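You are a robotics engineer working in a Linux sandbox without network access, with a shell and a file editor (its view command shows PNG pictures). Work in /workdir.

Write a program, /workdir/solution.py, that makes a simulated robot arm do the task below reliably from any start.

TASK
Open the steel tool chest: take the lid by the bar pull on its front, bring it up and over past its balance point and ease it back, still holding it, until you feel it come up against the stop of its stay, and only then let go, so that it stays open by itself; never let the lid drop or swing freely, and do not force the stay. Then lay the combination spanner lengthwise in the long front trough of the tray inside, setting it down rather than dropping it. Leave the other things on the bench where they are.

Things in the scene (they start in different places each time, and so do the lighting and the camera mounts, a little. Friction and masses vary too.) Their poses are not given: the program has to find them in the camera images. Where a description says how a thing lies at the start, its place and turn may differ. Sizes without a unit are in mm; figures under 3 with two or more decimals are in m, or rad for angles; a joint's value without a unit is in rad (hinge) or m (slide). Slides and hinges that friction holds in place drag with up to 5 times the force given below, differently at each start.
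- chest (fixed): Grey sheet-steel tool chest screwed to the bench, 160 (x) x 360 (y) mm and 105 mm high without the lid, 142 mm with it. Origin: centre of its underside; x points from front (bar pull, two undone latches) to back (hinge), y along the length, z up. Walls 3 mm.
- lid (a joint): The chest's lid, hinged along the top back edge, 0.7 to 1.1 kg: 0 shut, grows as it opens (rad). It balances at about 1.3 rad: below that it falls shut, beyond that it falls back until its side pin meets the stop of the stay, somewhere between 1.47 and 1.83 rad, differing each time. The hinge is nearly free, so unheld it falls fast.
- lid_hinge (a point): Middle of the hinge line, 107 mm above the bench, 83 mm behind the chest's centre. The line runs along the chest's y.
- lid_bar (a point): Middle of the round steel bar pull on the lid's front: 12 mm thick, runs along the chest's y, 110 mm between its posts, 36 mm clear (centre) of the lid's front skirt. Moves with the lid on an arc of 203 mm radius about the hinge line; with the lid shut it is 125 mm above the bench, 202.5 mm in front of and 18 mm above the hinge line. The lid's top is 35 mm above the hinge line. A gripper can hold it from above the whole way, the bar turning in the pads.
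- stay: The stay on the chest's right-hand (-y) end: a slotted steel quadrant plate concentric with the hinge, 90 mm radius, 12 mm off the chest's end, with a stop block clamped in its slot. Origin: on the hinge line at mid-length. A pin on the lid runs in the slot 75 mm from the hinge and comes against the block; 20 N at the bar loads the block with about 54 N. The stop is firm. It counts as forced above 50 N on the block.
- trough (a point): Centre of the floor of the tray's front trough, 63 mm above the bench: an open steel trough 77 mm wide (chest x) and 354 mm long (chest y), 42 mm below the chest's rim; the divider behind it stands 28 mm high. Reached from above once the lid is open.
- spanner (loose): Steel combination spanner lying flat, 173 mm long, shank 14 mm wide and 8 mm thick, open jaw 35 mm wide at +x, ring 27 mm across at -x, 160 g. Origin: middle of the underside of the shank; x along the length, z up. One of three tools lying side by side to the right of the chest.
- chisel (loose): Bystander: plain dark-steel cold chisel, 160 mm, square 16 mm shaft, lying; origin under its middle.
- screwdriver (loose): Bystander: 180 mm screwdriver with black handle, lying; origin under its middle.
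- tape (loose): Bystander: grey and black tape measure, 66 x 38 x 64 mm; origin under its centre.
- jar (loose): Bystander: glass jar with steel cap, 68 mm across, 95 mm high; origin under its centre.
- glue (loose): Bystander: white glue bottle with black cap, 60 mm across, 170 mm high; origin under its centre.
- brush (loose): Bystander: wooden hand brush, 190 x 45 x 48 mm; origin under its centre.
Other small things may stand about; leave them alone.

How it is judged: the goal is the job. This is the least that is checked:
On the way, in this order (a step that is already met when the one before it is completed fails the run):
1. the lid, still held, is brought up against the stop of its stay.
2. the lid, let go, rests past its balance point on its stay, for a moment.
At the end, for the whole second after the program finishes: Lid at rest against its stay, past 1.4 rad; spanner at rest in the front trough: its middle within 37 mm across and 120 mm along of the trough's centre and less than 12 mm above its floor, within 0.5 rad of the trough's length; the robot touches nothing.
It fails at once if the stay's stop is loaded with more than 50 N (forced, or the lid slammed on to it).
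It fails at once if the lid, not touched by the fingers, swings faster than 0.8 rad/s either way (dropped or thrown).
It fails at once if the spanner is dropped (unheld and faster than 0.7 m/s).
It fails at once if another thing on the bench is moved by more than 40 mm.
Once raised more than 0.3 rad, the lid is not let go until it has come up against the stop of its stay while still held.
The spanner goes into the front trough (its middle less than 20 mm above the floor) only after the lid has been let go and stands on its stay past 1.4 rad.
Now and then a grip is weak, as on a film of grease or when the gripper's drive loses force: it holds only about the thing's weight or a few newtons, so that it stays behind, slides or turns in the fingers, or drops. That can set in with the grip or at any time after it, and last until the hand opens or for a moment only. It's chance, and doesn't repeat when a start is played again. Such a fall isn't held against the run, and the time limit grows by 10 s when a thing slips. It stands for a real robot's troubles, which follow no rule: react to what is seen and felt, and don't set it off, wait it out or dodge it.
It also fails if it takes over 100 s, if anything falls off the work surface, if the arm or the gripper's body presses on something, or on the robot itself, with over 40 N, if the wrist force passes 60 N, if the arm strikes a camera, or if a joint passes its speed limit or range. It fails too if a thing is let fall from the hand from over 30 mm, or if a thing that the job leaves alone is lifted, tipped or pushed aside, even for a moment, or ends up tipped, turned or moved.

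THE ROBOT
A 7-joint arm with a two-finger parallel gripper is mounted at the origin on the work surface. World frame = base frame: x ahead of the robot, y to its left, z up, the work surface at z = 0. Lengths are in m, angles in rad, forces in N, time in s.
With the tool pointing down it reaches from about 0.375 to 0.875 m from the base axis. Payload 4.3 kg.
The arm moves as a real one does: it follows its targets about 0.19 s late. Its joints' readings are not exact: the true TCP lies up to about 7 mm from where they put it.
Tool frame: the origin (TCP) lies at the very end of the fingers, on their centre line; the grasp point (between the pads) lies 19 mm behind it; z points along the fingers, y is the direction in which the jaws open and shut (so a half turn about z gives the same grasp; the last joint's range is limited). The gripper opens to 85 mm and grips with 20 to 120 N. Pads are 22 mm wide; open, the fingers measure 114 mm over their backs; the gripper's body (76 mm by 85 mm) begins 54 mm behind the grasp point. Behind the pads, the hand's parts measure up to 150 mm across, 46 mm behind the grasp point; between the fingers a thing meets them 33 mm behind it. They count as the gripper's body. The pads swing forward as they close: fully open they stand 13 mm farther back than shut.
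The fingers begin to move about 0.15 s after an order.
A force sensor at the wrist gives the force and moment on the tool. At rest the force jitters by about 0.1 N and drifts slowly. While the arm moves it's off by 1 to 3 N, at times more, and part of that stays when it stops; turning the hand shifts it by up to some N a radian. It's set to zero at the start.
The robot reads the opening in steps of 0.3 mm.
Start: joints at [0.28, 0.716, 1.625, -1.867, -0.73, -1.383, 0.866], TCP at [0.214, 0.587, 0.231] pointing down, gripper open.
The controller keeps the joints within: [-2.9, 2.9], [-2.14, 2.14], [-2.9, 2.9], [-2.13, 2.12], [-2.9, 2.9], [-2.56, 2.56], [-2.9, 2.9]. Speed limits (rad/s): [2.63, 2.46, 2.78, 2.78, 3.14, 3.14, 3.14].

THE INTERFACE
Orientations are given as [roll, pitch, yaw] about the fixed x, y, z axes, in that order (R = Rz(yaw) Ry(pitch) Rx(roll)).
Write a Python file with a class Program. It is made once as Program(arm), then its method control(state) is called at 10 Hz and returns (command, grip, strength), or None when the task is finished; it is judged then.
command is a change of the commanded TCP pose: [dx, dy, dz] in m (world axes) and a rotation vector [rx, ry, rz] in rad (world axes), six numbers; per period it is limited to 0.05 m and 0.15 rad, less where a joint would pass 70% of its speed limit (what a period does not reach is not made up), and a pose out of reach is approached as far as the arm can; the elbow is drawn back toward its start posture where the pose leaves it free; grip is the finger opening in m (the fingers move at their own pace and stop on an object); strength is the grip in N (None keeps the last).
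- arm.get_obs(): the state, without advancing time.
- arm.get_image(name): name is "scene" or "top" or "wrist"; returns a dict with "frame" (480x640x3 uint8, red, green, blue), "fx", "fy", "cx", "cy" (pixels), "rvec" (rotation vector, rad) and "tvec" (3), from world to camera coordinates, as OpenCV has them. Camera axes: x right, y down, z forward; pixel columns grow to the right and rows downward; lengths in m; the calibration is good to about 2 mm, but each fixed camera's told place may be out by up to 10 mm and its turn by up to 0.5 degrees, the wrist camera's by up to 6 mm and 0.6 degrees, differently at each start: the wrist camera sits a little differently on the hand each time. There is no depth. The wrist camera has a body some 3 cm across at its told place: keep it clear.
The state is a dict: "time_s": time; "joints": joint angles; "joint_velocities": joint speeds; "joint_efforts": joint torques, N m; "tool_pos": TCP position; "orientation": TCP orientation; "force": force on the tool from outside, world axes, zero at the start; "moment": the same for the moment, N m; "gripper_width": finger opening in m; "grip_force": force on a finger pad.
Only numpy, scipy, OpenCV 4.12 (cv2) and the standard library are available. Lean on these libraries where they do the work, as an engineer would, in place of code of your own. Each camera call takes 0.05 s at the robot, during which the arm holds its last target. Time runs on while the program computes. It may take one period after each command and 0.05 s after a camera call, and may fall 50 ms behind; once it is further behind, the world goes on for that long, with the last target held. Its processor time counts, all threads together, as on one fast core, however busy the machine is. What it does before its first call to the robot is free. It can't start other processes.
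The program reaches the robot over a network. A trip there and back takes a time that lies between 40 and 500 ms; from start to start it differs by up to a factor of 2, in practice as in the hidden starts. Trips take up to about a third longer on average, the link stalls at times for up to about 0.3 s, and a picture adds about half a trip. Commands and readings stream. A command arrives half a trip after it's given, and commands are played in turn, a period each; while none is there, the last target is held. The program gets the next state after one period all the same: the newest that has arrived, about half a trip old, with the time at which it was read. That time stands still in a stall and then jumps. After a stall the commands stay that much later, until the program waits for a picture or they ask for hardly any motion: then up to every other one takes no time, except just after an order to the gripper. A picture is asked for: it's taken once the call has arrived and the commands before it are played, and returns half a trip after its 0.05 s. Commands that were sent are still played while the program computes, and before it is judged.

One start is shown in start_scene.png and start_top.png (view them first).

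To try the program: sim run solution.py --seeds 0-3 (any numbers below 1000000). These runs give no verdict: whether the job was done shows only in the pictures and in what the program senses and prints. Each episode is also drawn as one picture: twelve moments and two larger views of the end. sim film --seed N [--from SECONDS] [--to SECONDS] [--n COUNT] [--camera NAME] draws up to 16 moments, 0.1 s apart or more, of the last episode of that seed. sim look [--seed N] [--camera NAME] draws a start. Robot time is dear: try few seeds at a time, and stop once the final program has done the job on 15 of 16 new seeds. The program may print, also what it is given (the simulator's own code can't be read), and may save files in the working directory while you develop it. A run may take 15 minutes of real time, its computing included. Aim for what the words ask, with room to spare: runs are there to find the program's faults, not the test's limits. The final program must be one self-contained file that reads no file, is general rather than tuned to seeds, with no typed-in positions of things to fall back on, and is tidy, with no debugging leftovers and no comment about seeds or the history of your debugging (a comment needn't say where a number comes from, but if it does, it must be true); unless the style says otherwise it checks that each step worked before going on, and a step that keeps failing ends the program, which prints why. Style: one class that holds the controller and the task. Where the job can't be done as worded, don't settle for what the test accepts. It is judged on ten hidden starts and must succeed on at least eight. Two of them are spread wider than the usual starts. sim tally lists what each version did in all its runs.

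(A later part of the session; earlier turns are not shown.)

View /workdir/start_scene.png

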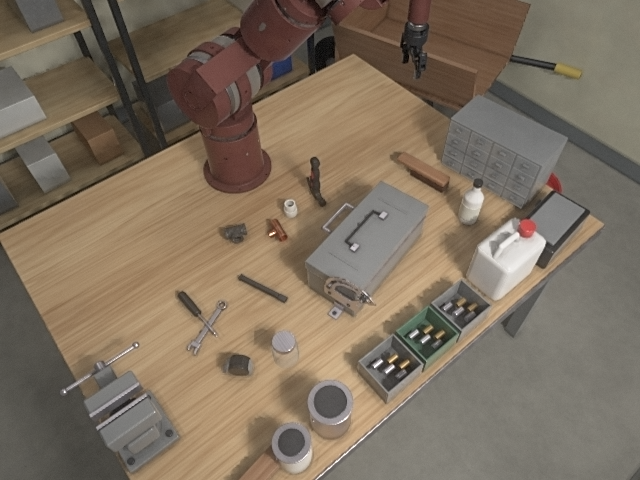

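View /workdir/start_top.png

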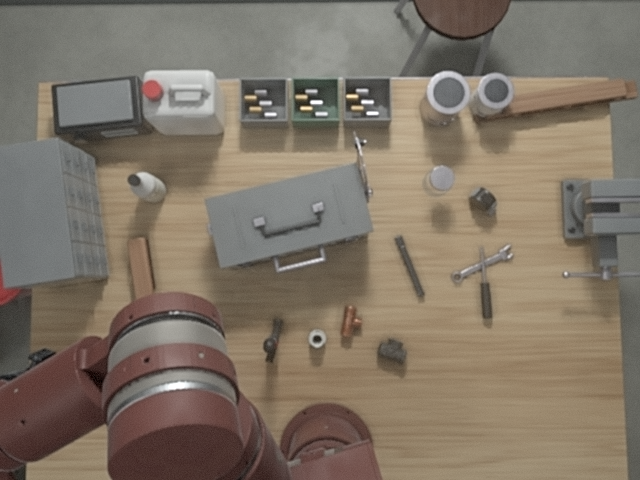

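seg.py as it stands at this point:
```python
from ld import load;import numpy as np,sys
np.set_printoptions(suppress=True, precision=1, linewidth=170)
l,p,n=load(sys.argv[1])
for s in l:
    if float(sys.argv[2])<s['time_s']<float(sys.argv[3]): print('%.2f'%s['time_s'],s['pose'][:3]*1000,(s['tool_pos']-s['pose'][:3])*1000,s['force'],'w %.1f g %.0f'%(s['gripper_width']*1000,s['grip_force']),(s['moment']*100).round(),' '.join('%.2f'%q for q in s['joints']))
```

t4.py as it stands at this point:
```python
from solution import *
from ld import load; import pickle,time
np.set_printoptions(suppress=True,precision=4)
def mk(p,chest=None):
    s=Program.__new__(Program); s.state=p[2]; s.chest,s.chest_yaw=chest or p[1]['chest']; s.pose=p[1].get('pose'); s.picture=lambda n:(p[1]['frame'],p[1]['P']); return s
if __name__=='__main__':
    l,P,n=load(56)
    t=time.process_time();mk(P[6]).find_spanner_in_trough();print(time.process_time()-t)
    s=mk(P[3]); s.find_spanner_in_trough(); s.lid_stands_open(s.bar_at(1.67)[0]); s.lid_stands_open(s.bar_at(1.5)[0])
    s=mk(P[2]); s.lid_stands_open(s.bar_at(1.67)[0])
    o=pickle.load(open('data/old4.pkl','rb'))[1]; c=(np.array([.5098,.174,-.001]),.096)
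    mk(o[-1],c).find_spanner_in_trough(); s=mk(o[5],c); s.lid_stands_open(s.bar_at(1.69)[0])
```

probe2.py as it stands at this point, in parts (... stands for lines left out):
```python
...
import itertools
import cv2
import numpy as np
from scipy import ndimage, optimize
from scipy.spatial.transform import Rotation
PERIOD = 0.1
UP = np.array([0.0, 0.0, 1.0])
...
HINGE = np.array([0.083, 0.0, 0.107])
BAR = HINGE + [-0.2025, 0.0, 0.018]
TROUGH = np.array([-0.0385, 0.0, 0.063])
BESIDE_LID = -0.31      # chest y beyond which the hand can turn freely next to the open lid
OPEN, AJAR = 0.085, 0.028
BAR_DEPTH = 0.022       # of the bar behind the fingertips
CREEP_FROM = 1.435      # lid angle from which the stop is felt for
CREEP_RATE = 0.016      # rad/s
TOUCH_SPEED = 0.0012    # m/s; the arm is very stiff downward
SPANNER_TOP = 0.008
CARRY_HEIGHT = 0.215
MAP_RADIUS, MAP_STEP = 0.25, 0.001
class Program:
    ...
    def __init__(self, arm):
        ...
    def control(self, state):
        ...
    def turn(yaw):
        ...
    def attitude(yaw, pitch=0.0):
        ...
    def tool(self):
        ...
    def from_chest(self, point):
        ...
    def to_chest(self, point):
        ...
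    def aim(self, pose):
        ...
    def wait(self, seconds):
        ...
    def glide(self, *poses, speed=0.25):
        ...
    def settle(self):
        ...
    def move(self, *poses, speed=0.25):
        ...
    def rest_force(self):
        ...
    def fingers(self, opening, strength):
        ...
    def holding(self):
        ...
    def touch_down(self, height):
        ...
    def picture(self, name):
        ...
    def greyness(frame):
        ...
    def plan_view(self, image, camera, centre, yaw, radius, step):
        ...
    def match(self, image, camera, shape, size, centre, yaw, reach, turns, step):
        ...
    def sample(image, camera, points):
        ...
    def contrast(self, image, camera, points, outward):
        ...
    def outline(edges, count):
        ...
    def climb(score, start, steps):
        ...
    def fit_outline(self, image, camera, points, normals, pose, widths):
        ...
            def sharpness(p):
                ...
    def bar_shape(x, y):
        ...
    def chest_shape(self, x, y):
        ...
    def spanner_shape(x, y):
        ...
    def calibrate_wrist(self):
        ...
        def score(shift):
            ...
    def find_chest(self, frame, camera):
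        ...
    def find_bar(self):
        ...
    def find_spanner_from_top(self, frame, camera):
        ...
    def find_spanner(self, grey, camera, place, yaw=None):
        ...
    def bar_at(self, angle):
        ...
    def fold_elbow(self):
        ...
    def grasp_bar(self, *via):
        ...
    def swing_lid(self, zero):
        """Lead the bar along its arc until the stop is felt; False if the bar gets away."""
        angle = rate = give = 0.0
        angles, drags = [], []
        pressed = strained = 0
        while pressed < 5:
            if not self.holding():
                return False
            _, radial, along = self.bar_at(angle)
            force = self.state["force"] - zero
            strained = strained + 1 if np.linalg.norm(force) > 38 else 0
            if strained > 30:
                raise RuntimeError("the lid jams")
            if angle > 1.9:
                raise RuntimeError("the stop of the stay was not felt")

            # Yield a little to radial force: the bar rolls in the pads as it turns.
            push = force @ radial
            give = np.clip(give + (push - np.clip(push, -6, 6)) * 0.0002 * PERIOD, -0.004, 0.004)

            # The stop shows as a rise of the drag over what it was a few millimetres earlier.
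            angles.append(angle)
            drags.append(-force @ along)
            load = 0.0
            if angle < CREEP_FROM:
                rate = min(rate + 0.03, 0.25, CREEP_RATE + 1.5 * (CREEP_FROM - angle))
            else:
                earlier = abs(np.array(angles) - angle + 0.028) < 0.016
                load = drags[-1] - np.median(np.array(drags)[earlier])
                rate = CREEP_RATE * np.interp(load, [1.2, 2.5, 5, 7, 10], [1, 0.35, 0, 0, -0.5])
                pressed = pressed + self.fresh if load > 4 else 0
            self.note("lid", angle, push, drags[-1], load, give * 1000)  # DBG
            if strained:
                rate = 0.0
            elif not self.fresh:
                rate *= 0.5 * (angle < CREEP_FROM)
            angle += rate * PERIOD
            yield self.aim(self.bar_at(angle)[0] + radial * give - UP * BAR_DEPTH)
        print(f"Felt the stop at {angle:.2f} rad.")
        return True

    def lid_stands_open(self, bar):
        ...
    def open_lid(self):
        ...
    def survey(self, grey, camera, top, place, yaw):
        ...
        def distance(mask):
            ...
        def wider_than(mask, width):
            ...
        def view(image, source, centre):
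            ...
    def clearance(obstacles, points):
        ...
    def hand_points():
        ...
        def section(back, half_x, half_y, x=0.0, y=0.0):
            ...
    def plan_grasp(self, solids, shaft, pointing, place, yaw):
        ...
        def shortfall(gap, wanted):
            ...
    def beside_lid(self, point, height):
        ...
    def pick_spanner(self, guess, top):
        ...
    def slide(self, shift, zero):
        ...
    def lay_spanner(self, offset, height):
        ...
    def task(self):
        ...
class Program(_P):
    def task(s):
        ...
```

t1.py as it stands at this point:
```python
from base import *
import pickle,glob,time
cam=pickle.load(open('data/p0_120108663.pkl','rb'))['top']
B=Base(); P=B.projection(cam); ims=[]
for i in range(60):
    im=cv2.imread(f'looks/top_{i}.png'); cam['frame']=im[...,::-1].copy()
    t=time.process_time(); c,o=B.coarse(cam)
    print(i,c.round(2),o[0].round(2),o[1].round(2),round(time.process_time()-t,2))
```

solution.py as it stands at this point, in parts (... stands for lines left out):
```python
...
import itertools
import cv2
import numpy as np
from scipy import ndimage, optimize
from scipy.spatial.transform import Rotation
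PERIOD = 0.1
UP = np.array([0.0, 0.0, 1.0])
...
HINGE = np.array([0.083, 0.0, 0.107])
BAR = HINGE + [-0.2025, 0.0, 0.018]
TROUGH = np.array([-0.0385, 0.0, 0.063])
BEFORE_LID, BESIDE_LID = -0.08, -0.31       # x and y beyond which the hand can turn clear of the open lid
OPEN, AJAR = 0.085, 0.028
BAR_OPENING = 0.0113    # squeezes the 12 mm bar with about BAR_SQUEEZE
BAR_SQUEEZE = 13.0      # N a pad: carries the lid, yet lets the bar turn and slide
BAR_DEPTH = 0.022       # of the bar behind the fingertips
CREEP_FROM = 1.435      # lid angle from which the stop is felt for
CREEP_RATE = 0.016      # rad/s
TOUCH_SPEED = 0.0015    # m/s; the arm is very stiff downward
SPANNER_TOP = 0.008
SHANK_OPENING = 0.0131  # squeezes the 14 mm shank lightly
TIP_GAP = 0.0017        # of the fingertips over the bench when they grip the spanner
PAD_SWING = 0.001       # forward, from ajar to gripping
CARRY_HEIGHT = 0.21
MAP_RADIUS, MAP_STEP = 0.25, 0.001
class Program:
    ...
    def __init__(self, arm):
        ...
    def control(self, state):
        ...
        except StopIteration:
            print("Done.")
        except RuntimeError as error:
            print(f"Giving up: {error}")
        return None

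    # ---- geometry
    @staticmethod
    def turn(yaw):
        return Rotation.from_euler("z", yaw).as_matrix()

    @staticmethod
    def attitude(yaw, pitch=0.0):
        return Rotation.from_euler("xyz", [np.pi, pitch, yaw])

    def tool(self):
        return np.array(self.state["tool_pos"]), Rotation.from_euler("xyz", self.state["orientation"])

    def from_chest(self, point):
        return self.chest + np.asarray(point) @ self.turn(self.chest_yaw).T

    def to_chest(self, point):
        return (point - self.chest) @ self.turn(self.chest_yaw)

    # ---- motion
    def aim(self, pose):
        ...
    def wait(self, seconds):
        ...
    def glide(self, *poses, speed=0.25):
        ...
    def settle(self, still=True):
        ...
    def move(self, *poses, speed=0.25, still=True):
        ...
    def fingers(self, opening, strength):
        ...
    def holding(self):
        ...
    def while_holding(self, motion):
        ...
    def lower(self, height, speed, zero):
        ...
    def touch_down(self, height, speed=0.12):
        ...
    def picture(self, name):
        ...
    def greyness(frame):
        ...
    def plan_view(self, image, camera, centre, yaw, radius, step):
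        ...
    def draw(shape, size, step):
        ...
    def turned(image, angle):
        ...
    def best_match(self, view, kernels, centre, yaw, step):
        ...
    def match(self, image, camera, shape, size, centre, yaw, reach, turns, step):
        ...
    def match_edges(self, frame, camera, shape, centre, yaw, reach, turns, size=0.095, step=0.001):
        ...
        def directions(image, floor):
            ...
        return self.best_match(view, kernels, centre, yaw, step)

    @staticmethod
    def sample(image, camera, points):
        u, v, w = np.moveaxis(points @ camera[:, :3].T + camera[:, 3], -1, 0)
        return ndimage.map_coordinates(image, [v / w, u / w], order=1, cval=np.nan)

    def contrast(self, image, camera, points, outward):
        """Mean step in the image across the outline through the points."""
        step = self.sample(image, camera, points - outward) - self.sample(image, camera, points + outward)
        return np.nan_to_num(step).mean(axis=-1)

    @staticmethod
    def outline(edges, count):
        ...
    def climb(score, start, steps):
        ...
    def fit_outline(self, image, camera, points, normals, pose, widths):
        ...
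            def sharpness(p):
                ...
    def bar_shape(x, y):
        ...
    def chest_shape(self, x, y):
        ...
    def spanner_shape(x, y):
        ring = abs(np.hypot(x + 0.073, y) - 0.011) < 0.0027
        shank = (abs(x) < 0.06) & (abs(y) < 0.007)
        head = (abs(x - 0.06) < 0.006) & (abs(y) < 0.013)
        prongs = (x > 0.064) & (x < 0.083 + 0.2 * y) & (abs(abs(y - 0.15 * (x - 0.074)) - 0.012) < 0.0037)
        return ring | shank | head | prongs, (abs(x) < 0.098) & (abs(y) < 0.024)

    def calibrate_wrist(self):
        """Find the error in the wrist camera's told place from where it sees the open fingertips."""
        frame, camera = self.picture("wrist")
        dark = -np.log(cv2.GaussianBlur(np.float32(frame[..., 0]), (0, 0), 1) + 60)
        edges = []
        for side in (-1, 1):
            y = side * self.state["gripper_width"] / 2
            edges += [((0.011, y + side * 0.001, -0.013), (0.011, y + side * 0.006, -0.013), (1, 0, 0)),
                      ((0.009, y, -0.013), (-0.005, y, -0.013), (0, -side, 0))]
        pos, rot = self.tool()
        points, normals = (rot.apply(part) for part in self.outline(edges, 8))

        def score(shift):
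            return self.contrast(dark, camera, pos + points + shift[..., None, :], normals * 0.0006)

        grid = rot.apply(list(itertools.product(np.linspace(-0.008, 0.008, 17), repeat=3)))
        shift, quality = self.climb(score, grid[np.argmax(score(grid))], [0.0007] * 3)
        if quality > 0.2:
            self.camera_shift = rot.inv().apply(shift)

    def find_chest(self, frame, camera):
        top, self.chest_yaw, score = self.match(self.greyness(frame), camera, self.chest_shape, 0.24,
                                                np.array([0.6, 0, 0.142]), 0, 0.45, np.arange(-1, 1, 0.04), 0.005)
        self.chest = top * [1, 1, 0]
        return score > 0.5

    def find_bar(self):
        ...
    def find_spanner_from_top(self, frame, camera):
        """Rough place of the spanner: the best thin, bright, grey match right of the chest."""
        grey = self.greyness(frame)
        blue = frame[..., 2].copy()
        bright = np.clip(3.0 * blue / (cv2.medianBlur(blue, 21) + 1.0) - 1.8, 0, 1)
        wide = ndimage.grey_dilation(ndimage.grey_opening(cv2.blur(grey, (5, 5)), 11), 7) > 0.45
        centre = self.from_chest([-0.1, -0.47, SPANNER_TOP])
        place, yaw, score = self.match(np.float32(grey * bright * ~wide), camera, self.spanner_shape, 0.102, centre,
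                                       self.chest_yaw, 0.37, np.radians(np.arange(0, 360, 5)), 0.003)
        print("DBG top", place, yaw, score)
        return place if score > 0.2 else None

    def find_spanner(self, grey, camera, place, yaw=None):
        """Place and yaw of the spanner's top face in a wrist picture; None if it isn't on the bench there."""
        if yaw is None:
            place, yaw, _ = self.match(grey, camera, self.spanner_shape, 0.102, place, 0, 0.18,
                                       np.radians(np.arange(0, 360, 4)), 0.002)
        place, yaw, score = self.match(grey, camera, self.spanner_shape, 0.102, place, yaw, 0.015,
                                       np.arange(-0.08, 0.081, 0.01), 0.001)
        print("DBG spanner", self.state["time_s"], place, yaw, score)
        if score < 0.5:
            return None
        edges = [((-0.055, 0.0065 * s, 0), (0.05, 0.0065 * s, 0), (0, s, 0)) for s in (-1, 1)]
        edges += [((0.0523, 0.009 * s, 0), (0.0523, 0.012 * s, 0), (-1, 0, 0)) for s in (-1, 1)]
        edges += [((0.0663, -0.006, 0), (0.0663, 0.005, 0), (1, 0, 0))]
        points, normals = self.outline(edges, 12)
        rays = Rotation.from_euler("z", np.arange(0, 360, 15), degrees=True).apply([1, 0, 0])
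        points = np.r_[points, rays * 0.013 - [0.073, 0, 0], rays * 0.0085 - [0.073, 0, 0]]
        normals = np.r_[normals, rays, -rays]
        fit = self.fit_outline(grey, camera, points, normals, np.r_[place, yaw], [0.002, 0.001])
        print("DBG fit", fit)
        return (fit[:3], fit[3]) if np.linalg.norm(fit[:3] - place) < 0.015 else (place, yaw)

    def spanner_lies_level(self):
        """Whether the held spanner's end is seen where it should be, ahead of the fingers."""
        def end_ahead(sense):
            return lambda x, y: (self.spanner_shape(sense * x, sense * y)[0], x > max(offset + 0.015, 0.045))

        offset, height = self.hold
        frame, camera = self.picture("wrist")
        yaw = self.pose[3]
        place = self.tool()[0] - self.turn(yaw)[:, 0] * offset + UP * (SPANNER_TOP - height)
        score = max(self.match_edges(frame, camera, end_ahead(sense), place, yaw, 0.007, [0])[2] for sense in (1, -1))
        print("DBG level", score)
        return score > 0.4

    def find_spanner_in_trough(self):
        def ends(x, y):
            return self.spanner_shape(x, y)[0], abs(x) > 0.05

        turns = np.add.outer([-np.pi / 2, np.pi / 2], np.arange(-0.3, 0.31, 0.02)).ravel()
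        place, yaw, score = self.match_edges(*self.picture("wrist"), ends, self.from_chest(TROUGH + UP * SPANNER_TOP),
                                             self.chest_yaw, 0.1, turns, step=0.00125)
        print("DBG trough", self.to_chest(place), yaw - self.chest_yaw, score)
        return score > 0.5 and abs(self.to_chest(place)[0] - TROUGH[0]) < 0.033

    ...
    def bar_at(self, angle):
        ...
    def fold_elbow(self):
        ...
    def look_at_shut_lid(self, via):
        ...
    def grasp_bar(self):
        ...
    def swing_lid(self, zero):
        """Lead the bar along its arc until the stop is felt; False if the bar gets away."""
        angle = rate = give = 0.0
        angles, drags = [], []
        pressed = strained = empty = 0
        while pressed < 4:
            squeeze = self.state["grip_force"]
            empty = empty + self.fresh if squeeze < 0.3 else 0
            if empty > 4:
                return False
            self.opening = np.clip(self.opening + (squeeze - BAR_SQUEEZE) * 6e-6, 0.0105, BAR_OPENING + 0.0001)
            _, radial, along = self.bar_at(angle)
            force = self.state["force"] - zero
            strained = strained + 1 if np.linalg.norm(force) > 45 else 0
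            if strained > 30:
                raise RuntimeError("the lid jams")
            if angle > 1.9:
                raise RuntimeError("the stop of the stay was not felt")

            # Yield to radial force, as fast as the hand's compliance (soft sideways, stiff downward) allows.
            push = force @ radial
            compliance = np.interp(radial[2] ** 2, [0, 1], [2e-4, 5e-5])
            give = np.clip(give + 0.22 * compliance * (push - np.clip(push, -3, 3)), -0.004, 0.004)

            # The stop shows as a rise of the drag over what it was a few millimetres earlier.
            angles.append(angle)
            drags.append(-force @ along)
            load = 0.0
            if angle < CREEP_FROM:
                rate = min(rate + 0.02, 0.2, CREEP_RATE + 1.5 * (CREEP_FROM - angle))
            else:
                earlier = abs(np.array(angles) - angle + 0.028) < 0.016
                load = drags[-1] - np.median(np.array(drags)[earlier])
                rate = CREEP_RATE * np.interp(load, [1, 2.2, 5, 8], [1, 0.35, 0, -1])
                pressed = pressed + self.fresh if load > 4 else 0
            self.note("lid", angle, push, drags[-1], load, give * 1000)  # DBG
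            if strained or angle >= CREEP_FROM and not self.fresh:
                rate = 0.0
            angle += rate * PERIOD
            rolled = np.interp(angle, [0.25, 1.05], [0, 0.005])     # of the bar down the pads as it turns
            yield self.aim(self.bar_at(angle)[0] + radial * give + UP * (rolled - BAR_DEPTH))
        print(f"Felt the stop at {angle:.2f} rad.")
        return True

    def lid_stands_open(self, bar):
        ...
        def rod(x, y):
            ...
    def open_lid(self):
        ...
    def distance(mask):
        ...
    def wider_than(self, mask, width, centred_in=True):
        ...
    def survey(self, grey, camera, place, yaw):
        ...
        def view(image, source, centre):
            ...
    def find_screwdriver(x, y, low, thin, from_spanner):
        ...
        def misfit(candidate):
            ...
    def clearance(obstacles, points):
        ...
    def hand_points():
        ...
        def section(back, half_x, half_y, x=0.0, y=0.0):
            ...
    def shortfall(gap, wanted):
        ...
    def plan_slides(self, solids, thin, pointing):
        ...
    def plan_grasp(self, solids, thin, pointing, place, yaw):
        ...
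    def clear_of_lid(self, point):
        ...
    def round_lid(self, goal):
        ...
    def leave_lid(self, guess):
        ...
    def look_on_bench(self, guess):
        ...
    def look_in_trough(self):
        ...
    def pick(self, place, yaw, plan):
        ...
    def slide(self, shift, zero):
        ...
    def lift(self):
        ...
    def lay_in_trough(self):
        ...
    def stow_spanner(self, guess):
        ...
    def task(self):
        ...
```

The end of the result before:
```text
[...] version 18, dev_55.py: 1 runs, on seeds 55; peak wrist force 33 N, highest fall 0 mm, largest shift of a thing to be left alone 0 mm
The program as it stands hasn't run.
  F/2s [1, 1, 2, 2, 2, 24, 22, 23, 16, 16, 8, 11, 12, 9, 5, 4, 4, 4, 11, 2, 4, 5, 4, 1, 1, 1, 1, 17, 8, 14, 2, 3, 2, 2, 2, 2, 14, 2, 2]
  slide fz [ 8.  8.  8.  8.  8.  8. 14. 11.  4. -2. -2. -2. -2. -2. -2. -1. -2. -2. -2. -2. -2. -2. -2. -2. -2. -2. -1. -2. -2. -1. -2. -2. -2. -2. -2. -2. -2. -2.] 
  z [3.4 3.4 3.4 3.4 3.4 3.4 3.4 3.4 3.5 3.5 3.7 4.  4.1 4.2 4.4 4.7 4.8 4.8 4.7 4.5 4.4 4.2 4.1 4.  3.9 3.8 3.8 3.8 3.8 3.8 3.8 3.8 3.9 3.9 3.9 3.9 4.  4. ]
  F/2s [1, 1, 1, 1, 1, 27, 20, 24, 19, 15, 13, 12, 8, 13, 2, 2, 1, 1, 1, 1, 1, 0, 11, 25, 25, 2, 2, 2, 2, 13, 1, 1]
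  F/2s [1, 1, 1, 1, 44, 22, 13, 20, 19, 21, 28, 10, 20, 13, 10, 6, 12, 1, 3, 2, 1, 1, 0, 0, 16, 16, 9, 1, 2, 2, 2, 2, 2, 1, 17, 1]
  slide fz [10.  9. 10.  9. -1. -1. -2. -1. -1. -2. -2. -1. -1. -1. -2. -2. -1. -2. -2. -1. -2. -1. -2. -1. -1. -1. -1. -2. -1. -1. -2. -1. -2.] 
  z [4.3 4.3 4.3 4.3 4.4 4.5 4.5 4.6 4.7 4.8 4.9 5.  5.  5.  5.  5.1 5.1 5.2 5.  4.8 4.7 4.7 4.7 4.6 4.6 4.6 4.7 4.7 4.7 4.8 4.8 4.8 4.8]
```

```bash
cd /workdir; python3 seg.py 55 8.3 9.5 | cut -c1-90; python3 - <<'E'
s=open('solution.py').read()
def rep(a,b):
    global s
    assert s.count(a)==1,(s.count(a),a); s=s.replace(a,b)
def between(a,b,new):
    global s
    i=s.index(a); j=s.index(b,i) if b else len(s); s=s[:i]+new+s[j:]
between("        pressed = strained = empty","            _, radial, along",'''        pressed = strained = 0
        while pressed < 4:
            if not self.holding():
                return False
            # Keep the squeeze light; if it vanishes, close fully to catch the bar or learn that it is gone.
            squeeze = self.state["grip_force"]
            eased = np.clip(self.opening + (squeeze - BAR_SQUEEZE) * 6e-6, 0.0105, BAR_OPENING + 0.0001)
            self.opening = eased if squeeze > 1 else 0.0

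''')
rep("-0.004, 0.004)","-0.004,\n                           np.interp(angle, [1.0, 1.35], [0.007, 0.004]))")
rep("                pressed = pressed + self.fresh if load > 4 else 0","                prised_open = load > 1.5 and self.state[\"gripper_width\"] > 0.0145\n                pressed = pressed + self.fresh if load > 4 or prised_open else 0")
rep("[-0.1, -0.47, SPANNER_TOP]","[-0.17, -0.53, SPANNER_TOP]")
rep("self.chest_yaw, 0.37,","self.chest_yaw, 0.43,")
rep("        return score > 0.5\n\n    def find_bar","        return score > 0.4\n\n    def find_bar")
open('solution.py','w').write(s)
E
for s in $(seq 60 139); do p=$(sim look --seed $s --camera top | cut -d' ' -f2); mv $p looks/top_$s.png; done
cat > t8.py <<'E'
from t4 import *
import io,contextlib
P=load(4)[1][0];ims=[];sc=[]
for i in range(140):
    s=mk(P);f=cv2.imread(f'looks/top_{i}.png')[...,::-1].copy();cam=P[1]['P']
    ok=s.find_chest(f,cam);b=io.StringIO()
    with contextlib.redirect_stdout(b): g=s.find_spanner_from_top(f,cam)
    sc.append((round(float(b.getvalue().split()[-1]),2),i,ok,s.chest[:2],round(s.chest_yaw,2),g[:2],np.hypot(*s.from_chest(BAR)[:2]),np.hypot(*s.bar_at(1.83)[0][:2]),np.hypot(*g[:2]),s.to_chest(g)[1]))
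    v=s.plan_view(f[...,::-1],cam,g,0,.14,.002)[::-1].copy();cv2.putText(v,str(i),(2,14),0,.45,(0,0,255));ims.append(v)
cv2.imwrite('m.png',np.vstack([np.hstack(ims[i:i+14]) for i in range(0,140,14)]))
for k,n in((0,'score'),(6,'bar r'),(7,'open r'),(8,'sp r'),(9,'sp y')):
    o=sorted(sc,key=lambda x:x[k]);print(n,[(x[1],round(float(x[k]),3)) for x in o[:3]+o[-3:]])
E
python3 t8.py
(cat solution.py; sed s/SEED/11/ devtail.txt; cat <<'E'
_Q=Program
class Program(_Q):
    a=b=0
    def control(s,st):
        r=super().control(st)
        if r is None: return r
        if s.hold is None and s.opening<.012 and (st['tool_pos'][2]>.108 or s.a) and s.a<7:
            s.a+=1; return r[0],.02,r[2]
        if s.hold is not None and (st['tool_pos'][2]>.008 or s.b) and s.b<3:
            s.b+=1; return r[0],.02,r[2]
        return r
E
) > inject.py; sim run inject.py --seeds 11; sim tally | tail -2
```

View /workdir/m.png

```text
8.36 [367.8 233.3 103.1] [-0.2  0.2  0.9] [-0.2  0.7  0.1] w 28.0 g 0 [ 1. -0.  1.] 0.64 0
8.46 [367.8 233.3 103.1] [0.  0.4 0.9] [-0.1  0.9  0.2] w 28.0 g 0 [ 0. -1. -0.] 0.64 0.45
8.56 [367.8 233.3 103.1] [0.2 0.4 0.9] [ 0.1  1.  -0. ] w 28.0 g 0 [-2.  1. -0.] 0.64 0.45
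8.66 [367.8 233.3 103.1] [0.3 0.4 0.9] [0.  0.9 0. ] w 28.0 g 0 [ 0. -1.  2.] 0.64 0.45 0.
8.76 [367.8 233.3 103.1] [0.3 0.3 0.8] [ 0.   1.1 -0.1] w 22.2 g 0 [-2.  2.  3.] 0.64 0.45
8.86 [367.8 233.3 103.1] [-0.7  0.1  0.4] [-34.6   0.6  28.7] w 12.0 g 17 [ -4. 620.  -6.]
8.96 [367.8 233.3 103.1] [-1.1  0.   0.2] [-1.8  0.9 23.8] w 11.6 g 14 [-0. 33. -6.] 0.64 
9.06 [367.8 233.3 103.1] [-1.1  0.1  0.2] [-1.7  0.9 23.9] w 11.6 g 14 [-2. 34. -7.] 0.64 
9.11 [367.8 233.3 103.1] [-1.1  0.   0.2] [-1.7  0.8 23.9] w 11.6 g 14 [-2. 33. -7.] 0.64 
9.11 [367.8 233.3 103.1] [-1.1  0.   0.2] [-1.7  0.8 23.9] w 11.6 g 14 [-2. 33. -7.] 0.64 
9.36 [367.8 233.3 103.1] [-1.1  0.   0.2] [-1.7  0.9 23.9] w 11.6 g 14 [-2. 35. -9.] 0.64 
9.46 [367.8 233.3 103.5] [-1.1  0.1 -0.2] [-1.8  0.9 24. ] w 11.6 g 14 [-2. 34. -7.] 0.64 
score [(46, 0.31), (79, 0.35), (121, 0.36), (87, 0.62), (82, 0.64), (74, 0.65)]
bar r [(37, 0.409), (85, 0.411), (75, 0.411), (14, 0.535), (38, 0.536), (10, 0.547)]
open r [(129, 0.678), (37, 0.679), (85, 0.681), (107, 0.804), (14, 0.805), (10, 0.814)]
sp r [(85, 0.422), (28, 0.431), (22, 0.45), (3, 0.708), (125, 0.743), (72, 0.792)]
sp y [(72, -0.779), (48, -0.659), (36, -0.647), (138, -0.158), (85, -0.152), (82, -0.137)]
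seed 11: ran (92.37 s, 0.82 s of it while the program computed)
  peaks (forces smoothed over 0.04 s; joint_speed as a share of its limit): {'wrist_N': 37.94, 'joint_speed': 0.48}
  printed:
    DBG top [ 0.3434 -0.2949  0.008 ] 5.141454830783557 0.47521746158599854
    DBG bar 9.4583 [0.5231 0.2126 0.0009] 0.0730807660357033 0.011628000000000001 [-2.2219 -0.1751 23.1293]
    The lid is not seen standing open; looking for it again.
    DBG bar 18.3417 [0.5226 0.2124 0.0014] 0.06805762072602184 0.011628000000000001 [-0.7084 -0.9103 24.7984]
    Felt the stop at 1.53 rad.
    DBG stands 0.8035289645195007 [ 0.0003 -0.004   0.    ]
    DBG spanner 41.025 [ 0.3559 -0.2918  0.008 ] 5.1661745859032155 0.7458281517028809
    DBG fit [ 0.3555 -0.2918  0.0091  5.1599]
    DBG plan [ 0.0398  0.047   0.0302  0.     -1.1233  0.    ] [0. 0. 0.] None
    DBG spanner 44.25 [ 0.3542 -0.2913  0.0091] 5.159922814209516 0.7422786355018616
    DBG fit [ 0.3541 -0.2916  0.0095  5.1581]
    DBG touch 52.6167 [ 0.0005 -0.0013]
    DBG grip 54.8167 15.583797544240952 [0.     0.0011] [1.0978 1.7171 9.1485]
    The spanner got away; looking for it again.
    DBG spanner 60.225 [ 0.3501 -0.288   0.008 ] 5.156174585903216 0.7405586242675781
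    DBG fit [ 0.3503 -0.2884  0.0086  5.1569]
    DBG plan [ 0.0399  0.0526  0.036   0.     -1.1262  0.    ] [0. 0. 0.] None
    DBG spanner 63.3333 [ 0.349  -0.2879  0.0086] 5.156941130683937 0.7441508173942566
    DBG fit [ 0.3488 -0.2887  0.0101  5.1531]
    DBG touch 71.4083 [ 0.0011 -0.0021]
    DBG grip 73.5083 14.804799556732178 [0.     0.0013] [ 0.0282  0.089  -1.5901]
    DBG level 0.5922687649726868
    DBG level 0.6336532235145569
    DBG touch 87.35 [ 0.0656 -0.0005]
    DBG trough [-0.036  -0.0025  0.071 ] 1.570796326794897 0.7024489045143127
    The spanner lies in the trough.
    Done.
seed 11 drawn, picture: /workdir/pics/film_21_11.png
1 run
version 19, inject.py: 1 runs, on seeds 11; peak wrist force 38 N, highest fall 24 mm, largest shift of a thing to be left alone 0 mm
The program as it stands hasn't run.
```

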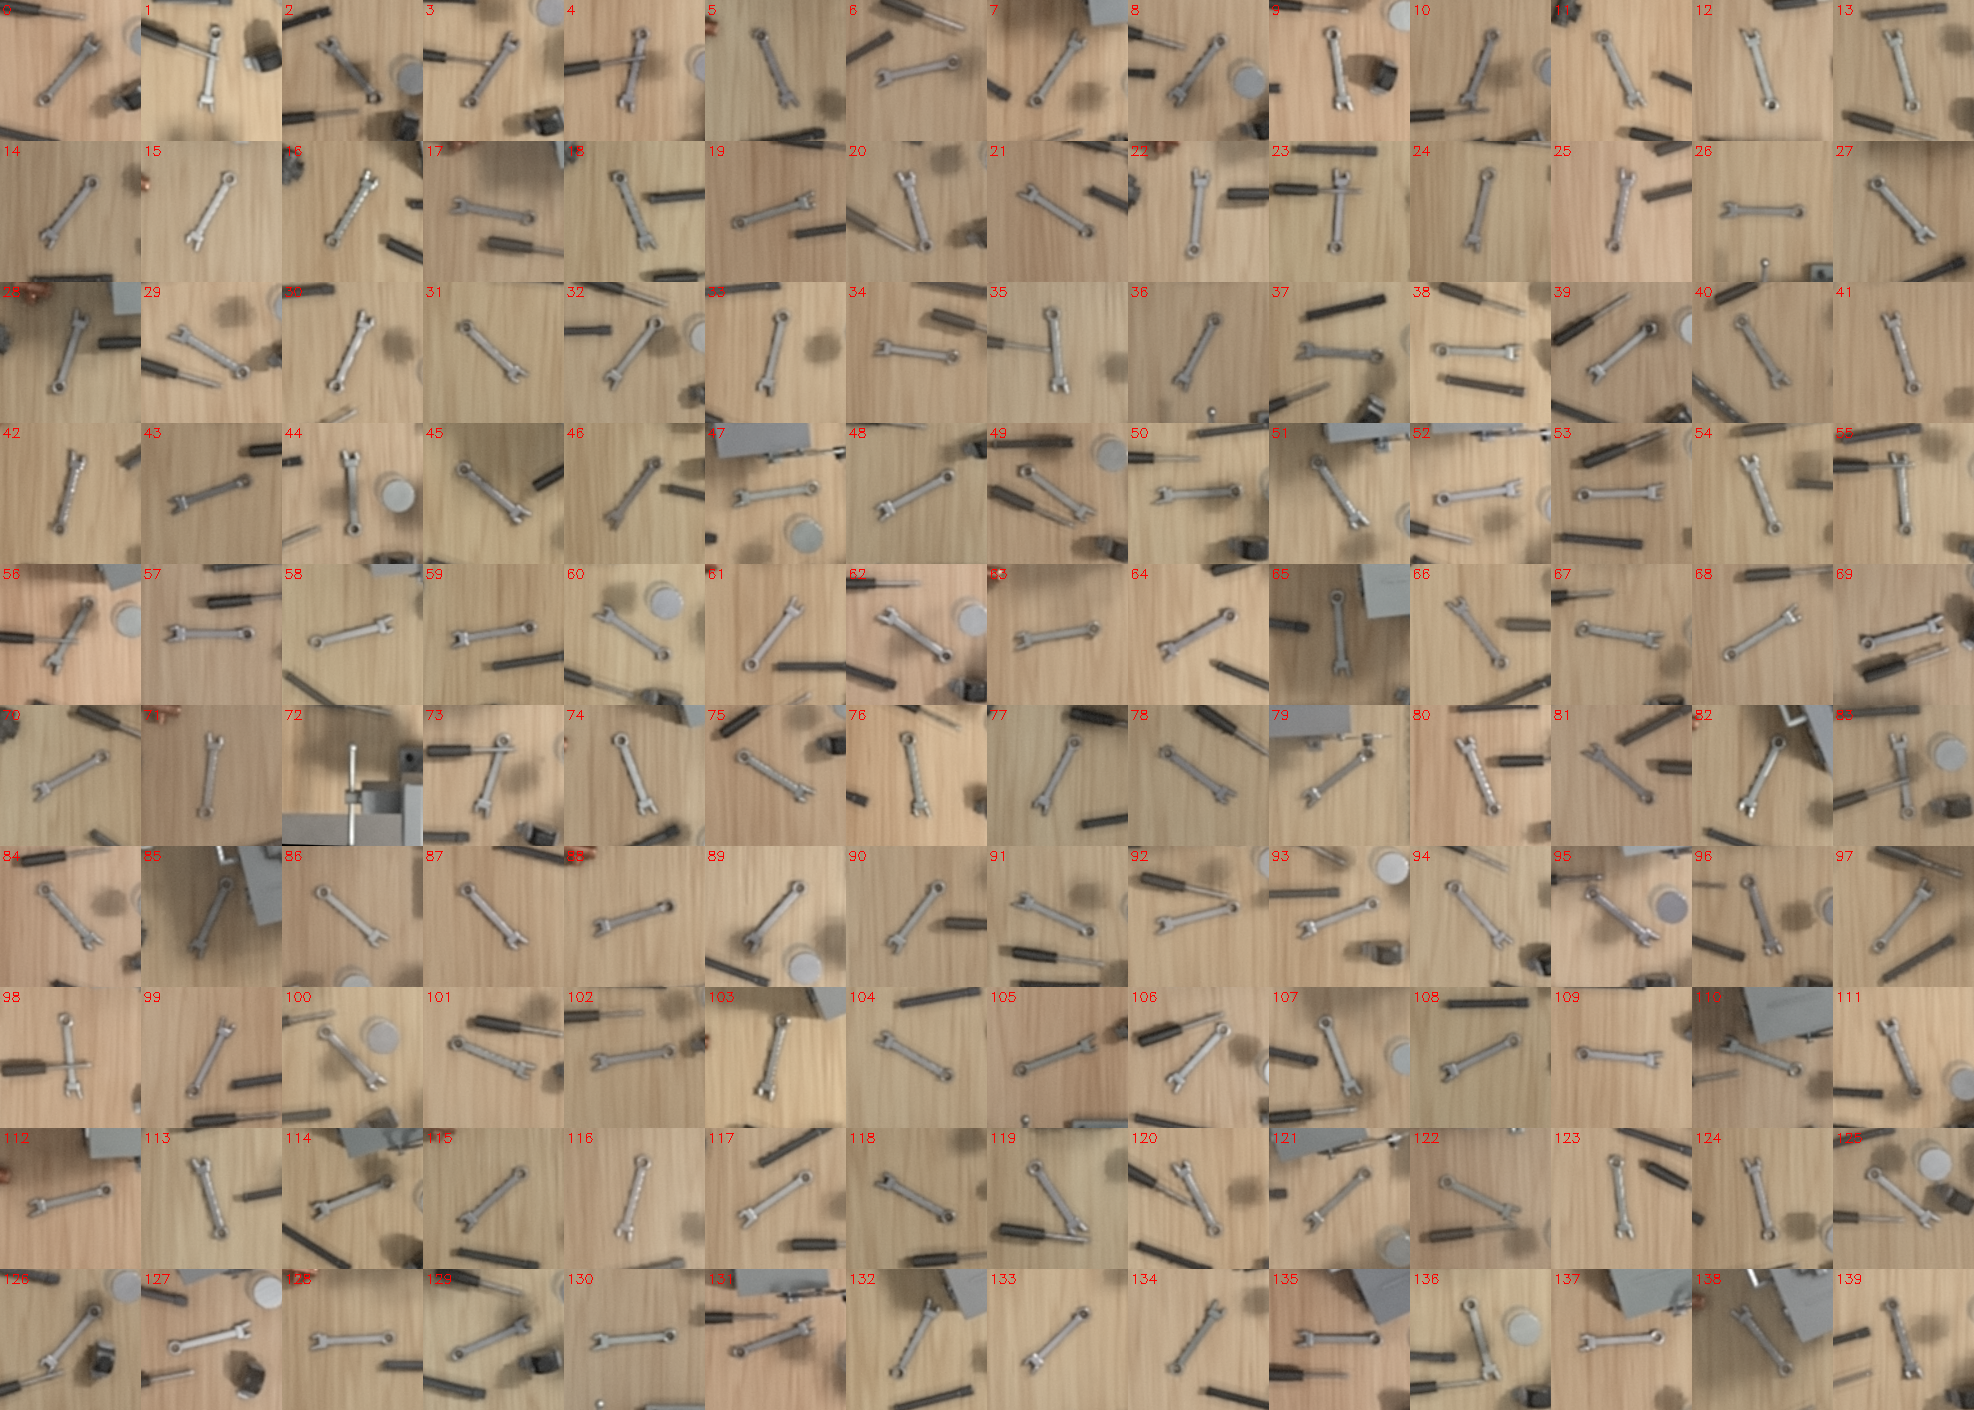

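```bash
cd /workdir; python3 - <<'E'
s=open('solution.py').read()
def rep(a,b):
    global s
    assert s.count(a)==1,(s.count(a),a); s=s.replace(a,b)
def between(a,b,new):
    global s
    i=s.index(a); j=s.index(b,i) if b else len(s); s=s[:i]+new+s[j:]
between("        place, yaw, score = self.match(np.float32(grey * bright","    def find_spanner(",'''        steel = np.float32(grey * bright * ~wide)
        candidates = []
        for _ in range(3):
            place, yaw, score = self.match(steel, camera, self.spanner_shape, 0.102, centre, self.chest_yaw, 0.43,
                                           np.radians(np.arange(0, 360, 5)), 0.003)
            ends = self.match_edges(frame, camera, self.spanner_ends, place, yaw, 0.008,
                                    np.add.outer([0, np.pi], [-0.04, 0, 0.04]).ravel(), step=0.002)[2]
            candidates.append((score + ends, tuple(place)))
            cv2.circle(steel, np.int32(self.project(camera, place)), 25, 0, -1)
        score, place = max(candidates)
        print("DBG top", place, sorted(candidates)[1][0], score)
        return np.array(place) if score > 0.45 else None

''')
between("    @staticmethod\n    def sample","    def contrast",'''    @staticmethod
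    def project(camera, points):
        u, v, w = np.moveaxis(points @ camera[:, :3].T + camera[:, 3], -1, 0)
        return u / w, v / w

    def sample(self, image, camera, points):
        return ndimage.map_coordinates(image, self.project(camera, points)[::-1], order=1, cval=np.nan)

''')
rep('''        def ends(x, y):
            return self.spanner_shape(x, y)[0], abs(x) > 0.05

''','')
rep('''self.picture("wrist"), ends, self.from_chest(TROUGH + UP * SPANNER_TOP),
                                             self.chest_yaw, 0.1, turns, step=0.00125)''','''self.picture("wrist"), self.spanner_ends, centre, self.chest_yaw,
                                             0.1, turns, step=0.00125)''')
rep("        turns = np.add.outer([-np.pi / 2","        centre = self.from_chest(TROUGH + UP * SPANNER_TOP)\n        turns = np.add.outer([-np.pi / 2")
rep("    def calibrate_wrist",'''    def spanner_ends(self, x, y):
        return self.spanner_shape(x, y)[0], abs(x) > 0.05

    def calibrate_wrist''')
open('solution.py','w').write(s)
E
cat > t9.py <<'E'
from t4 import *
import io,contextlib
from multiprocessing import Pool
cv2.setNumThreads(1)
P=load(4)[1][0]
def one(i):
    s=mk(P);f=cv2.imread(f'looks/top_{i}.png')[...,::-1].copy();cam=P[1]['P']
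    s.find_chest(f,cam);b=io.StringIO();g=s.greyness(f)
    t,s.chest_yaw,_=s.match(g,cam,s.chest_shape,.24,s.chest+UP*.142,s.chest_yaw,.01,np.arange(-.04,.041,.01),.002);s.chest=t*[1,1,0]
    with contextlib.redirect_stdout(b):
        p=s.find_spanner_from_top(f,cam);sc=[float(x) for x in b.getvalue().split()[-2:]]
        p,y,_=s.match(g,cam,s.spanner_shape,.102,p,0,.004,np.arange(0,6.28,.03),.002)
        s.overview=(f,cam);s.overview_error=np.zeros(3)
        try:s.plan_grasp(*s.survey(g*0,cam,p,y),p,y)
        except RuntimeError: pass
    pl=np.array(b.getvalue().split('plan [')[1].split(']')[0].split(),float)
    return i,sc,p[:2],pl
R=Pool(4).map(one,range(140))
print(sorted([(round(r[1][1]-r[1][0],2),round(r[1][1],2),r[0]) for r in R])[:5],min(r[1][1] for r in R),max(r[1][0] for r in R),R[72][2])
for r in R:
    if r[3][0]>.2: print(r[0],r[3])
E
python3 t9.py
```

```text
[(0.09, 0.91, 67), (0.15, 0.94, 70), (0.18, 0.82, 72), (0.19, 0.91, 40), (0.2, 0.91, 76)] 0.8002583980560303 0.8193656206130981 [ 0.4872 -0.2626]
44 [ 0.3786  0.0228  0.0114 -0.038   1.62   -0.25  ]
47 [ 0.8491  0.042   0.0062  0.038   0.1284 -0.25  ]
60 [ 0.3387  0.0322  0.0106 -0.044  -0.6216  0.12  ]
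100 [ 0.7084  0.0186  0.0076 -0.044  -0.7932 -0.25  ]
110 [ 5.2072  0.027  -0.0072 -0.028  -0.3516  0.    ]
125 [ 1.1191  0.0344  0.005  -0.044  -0.7032 -0.25  ]
126 [ 0.3115  0.0236  0.0096  0.036   0.8484 -0.12  ]
136 [ 0.2293  0.029   0.012   0.034   1.8384 -0.12  ]
137 [ 0.238   0.0248  0.0114  0.034   0.0684 -0.12  ]
138 [ 1.8148  0.0174  0.002  -0.044   2.25   -0.25  ]
```

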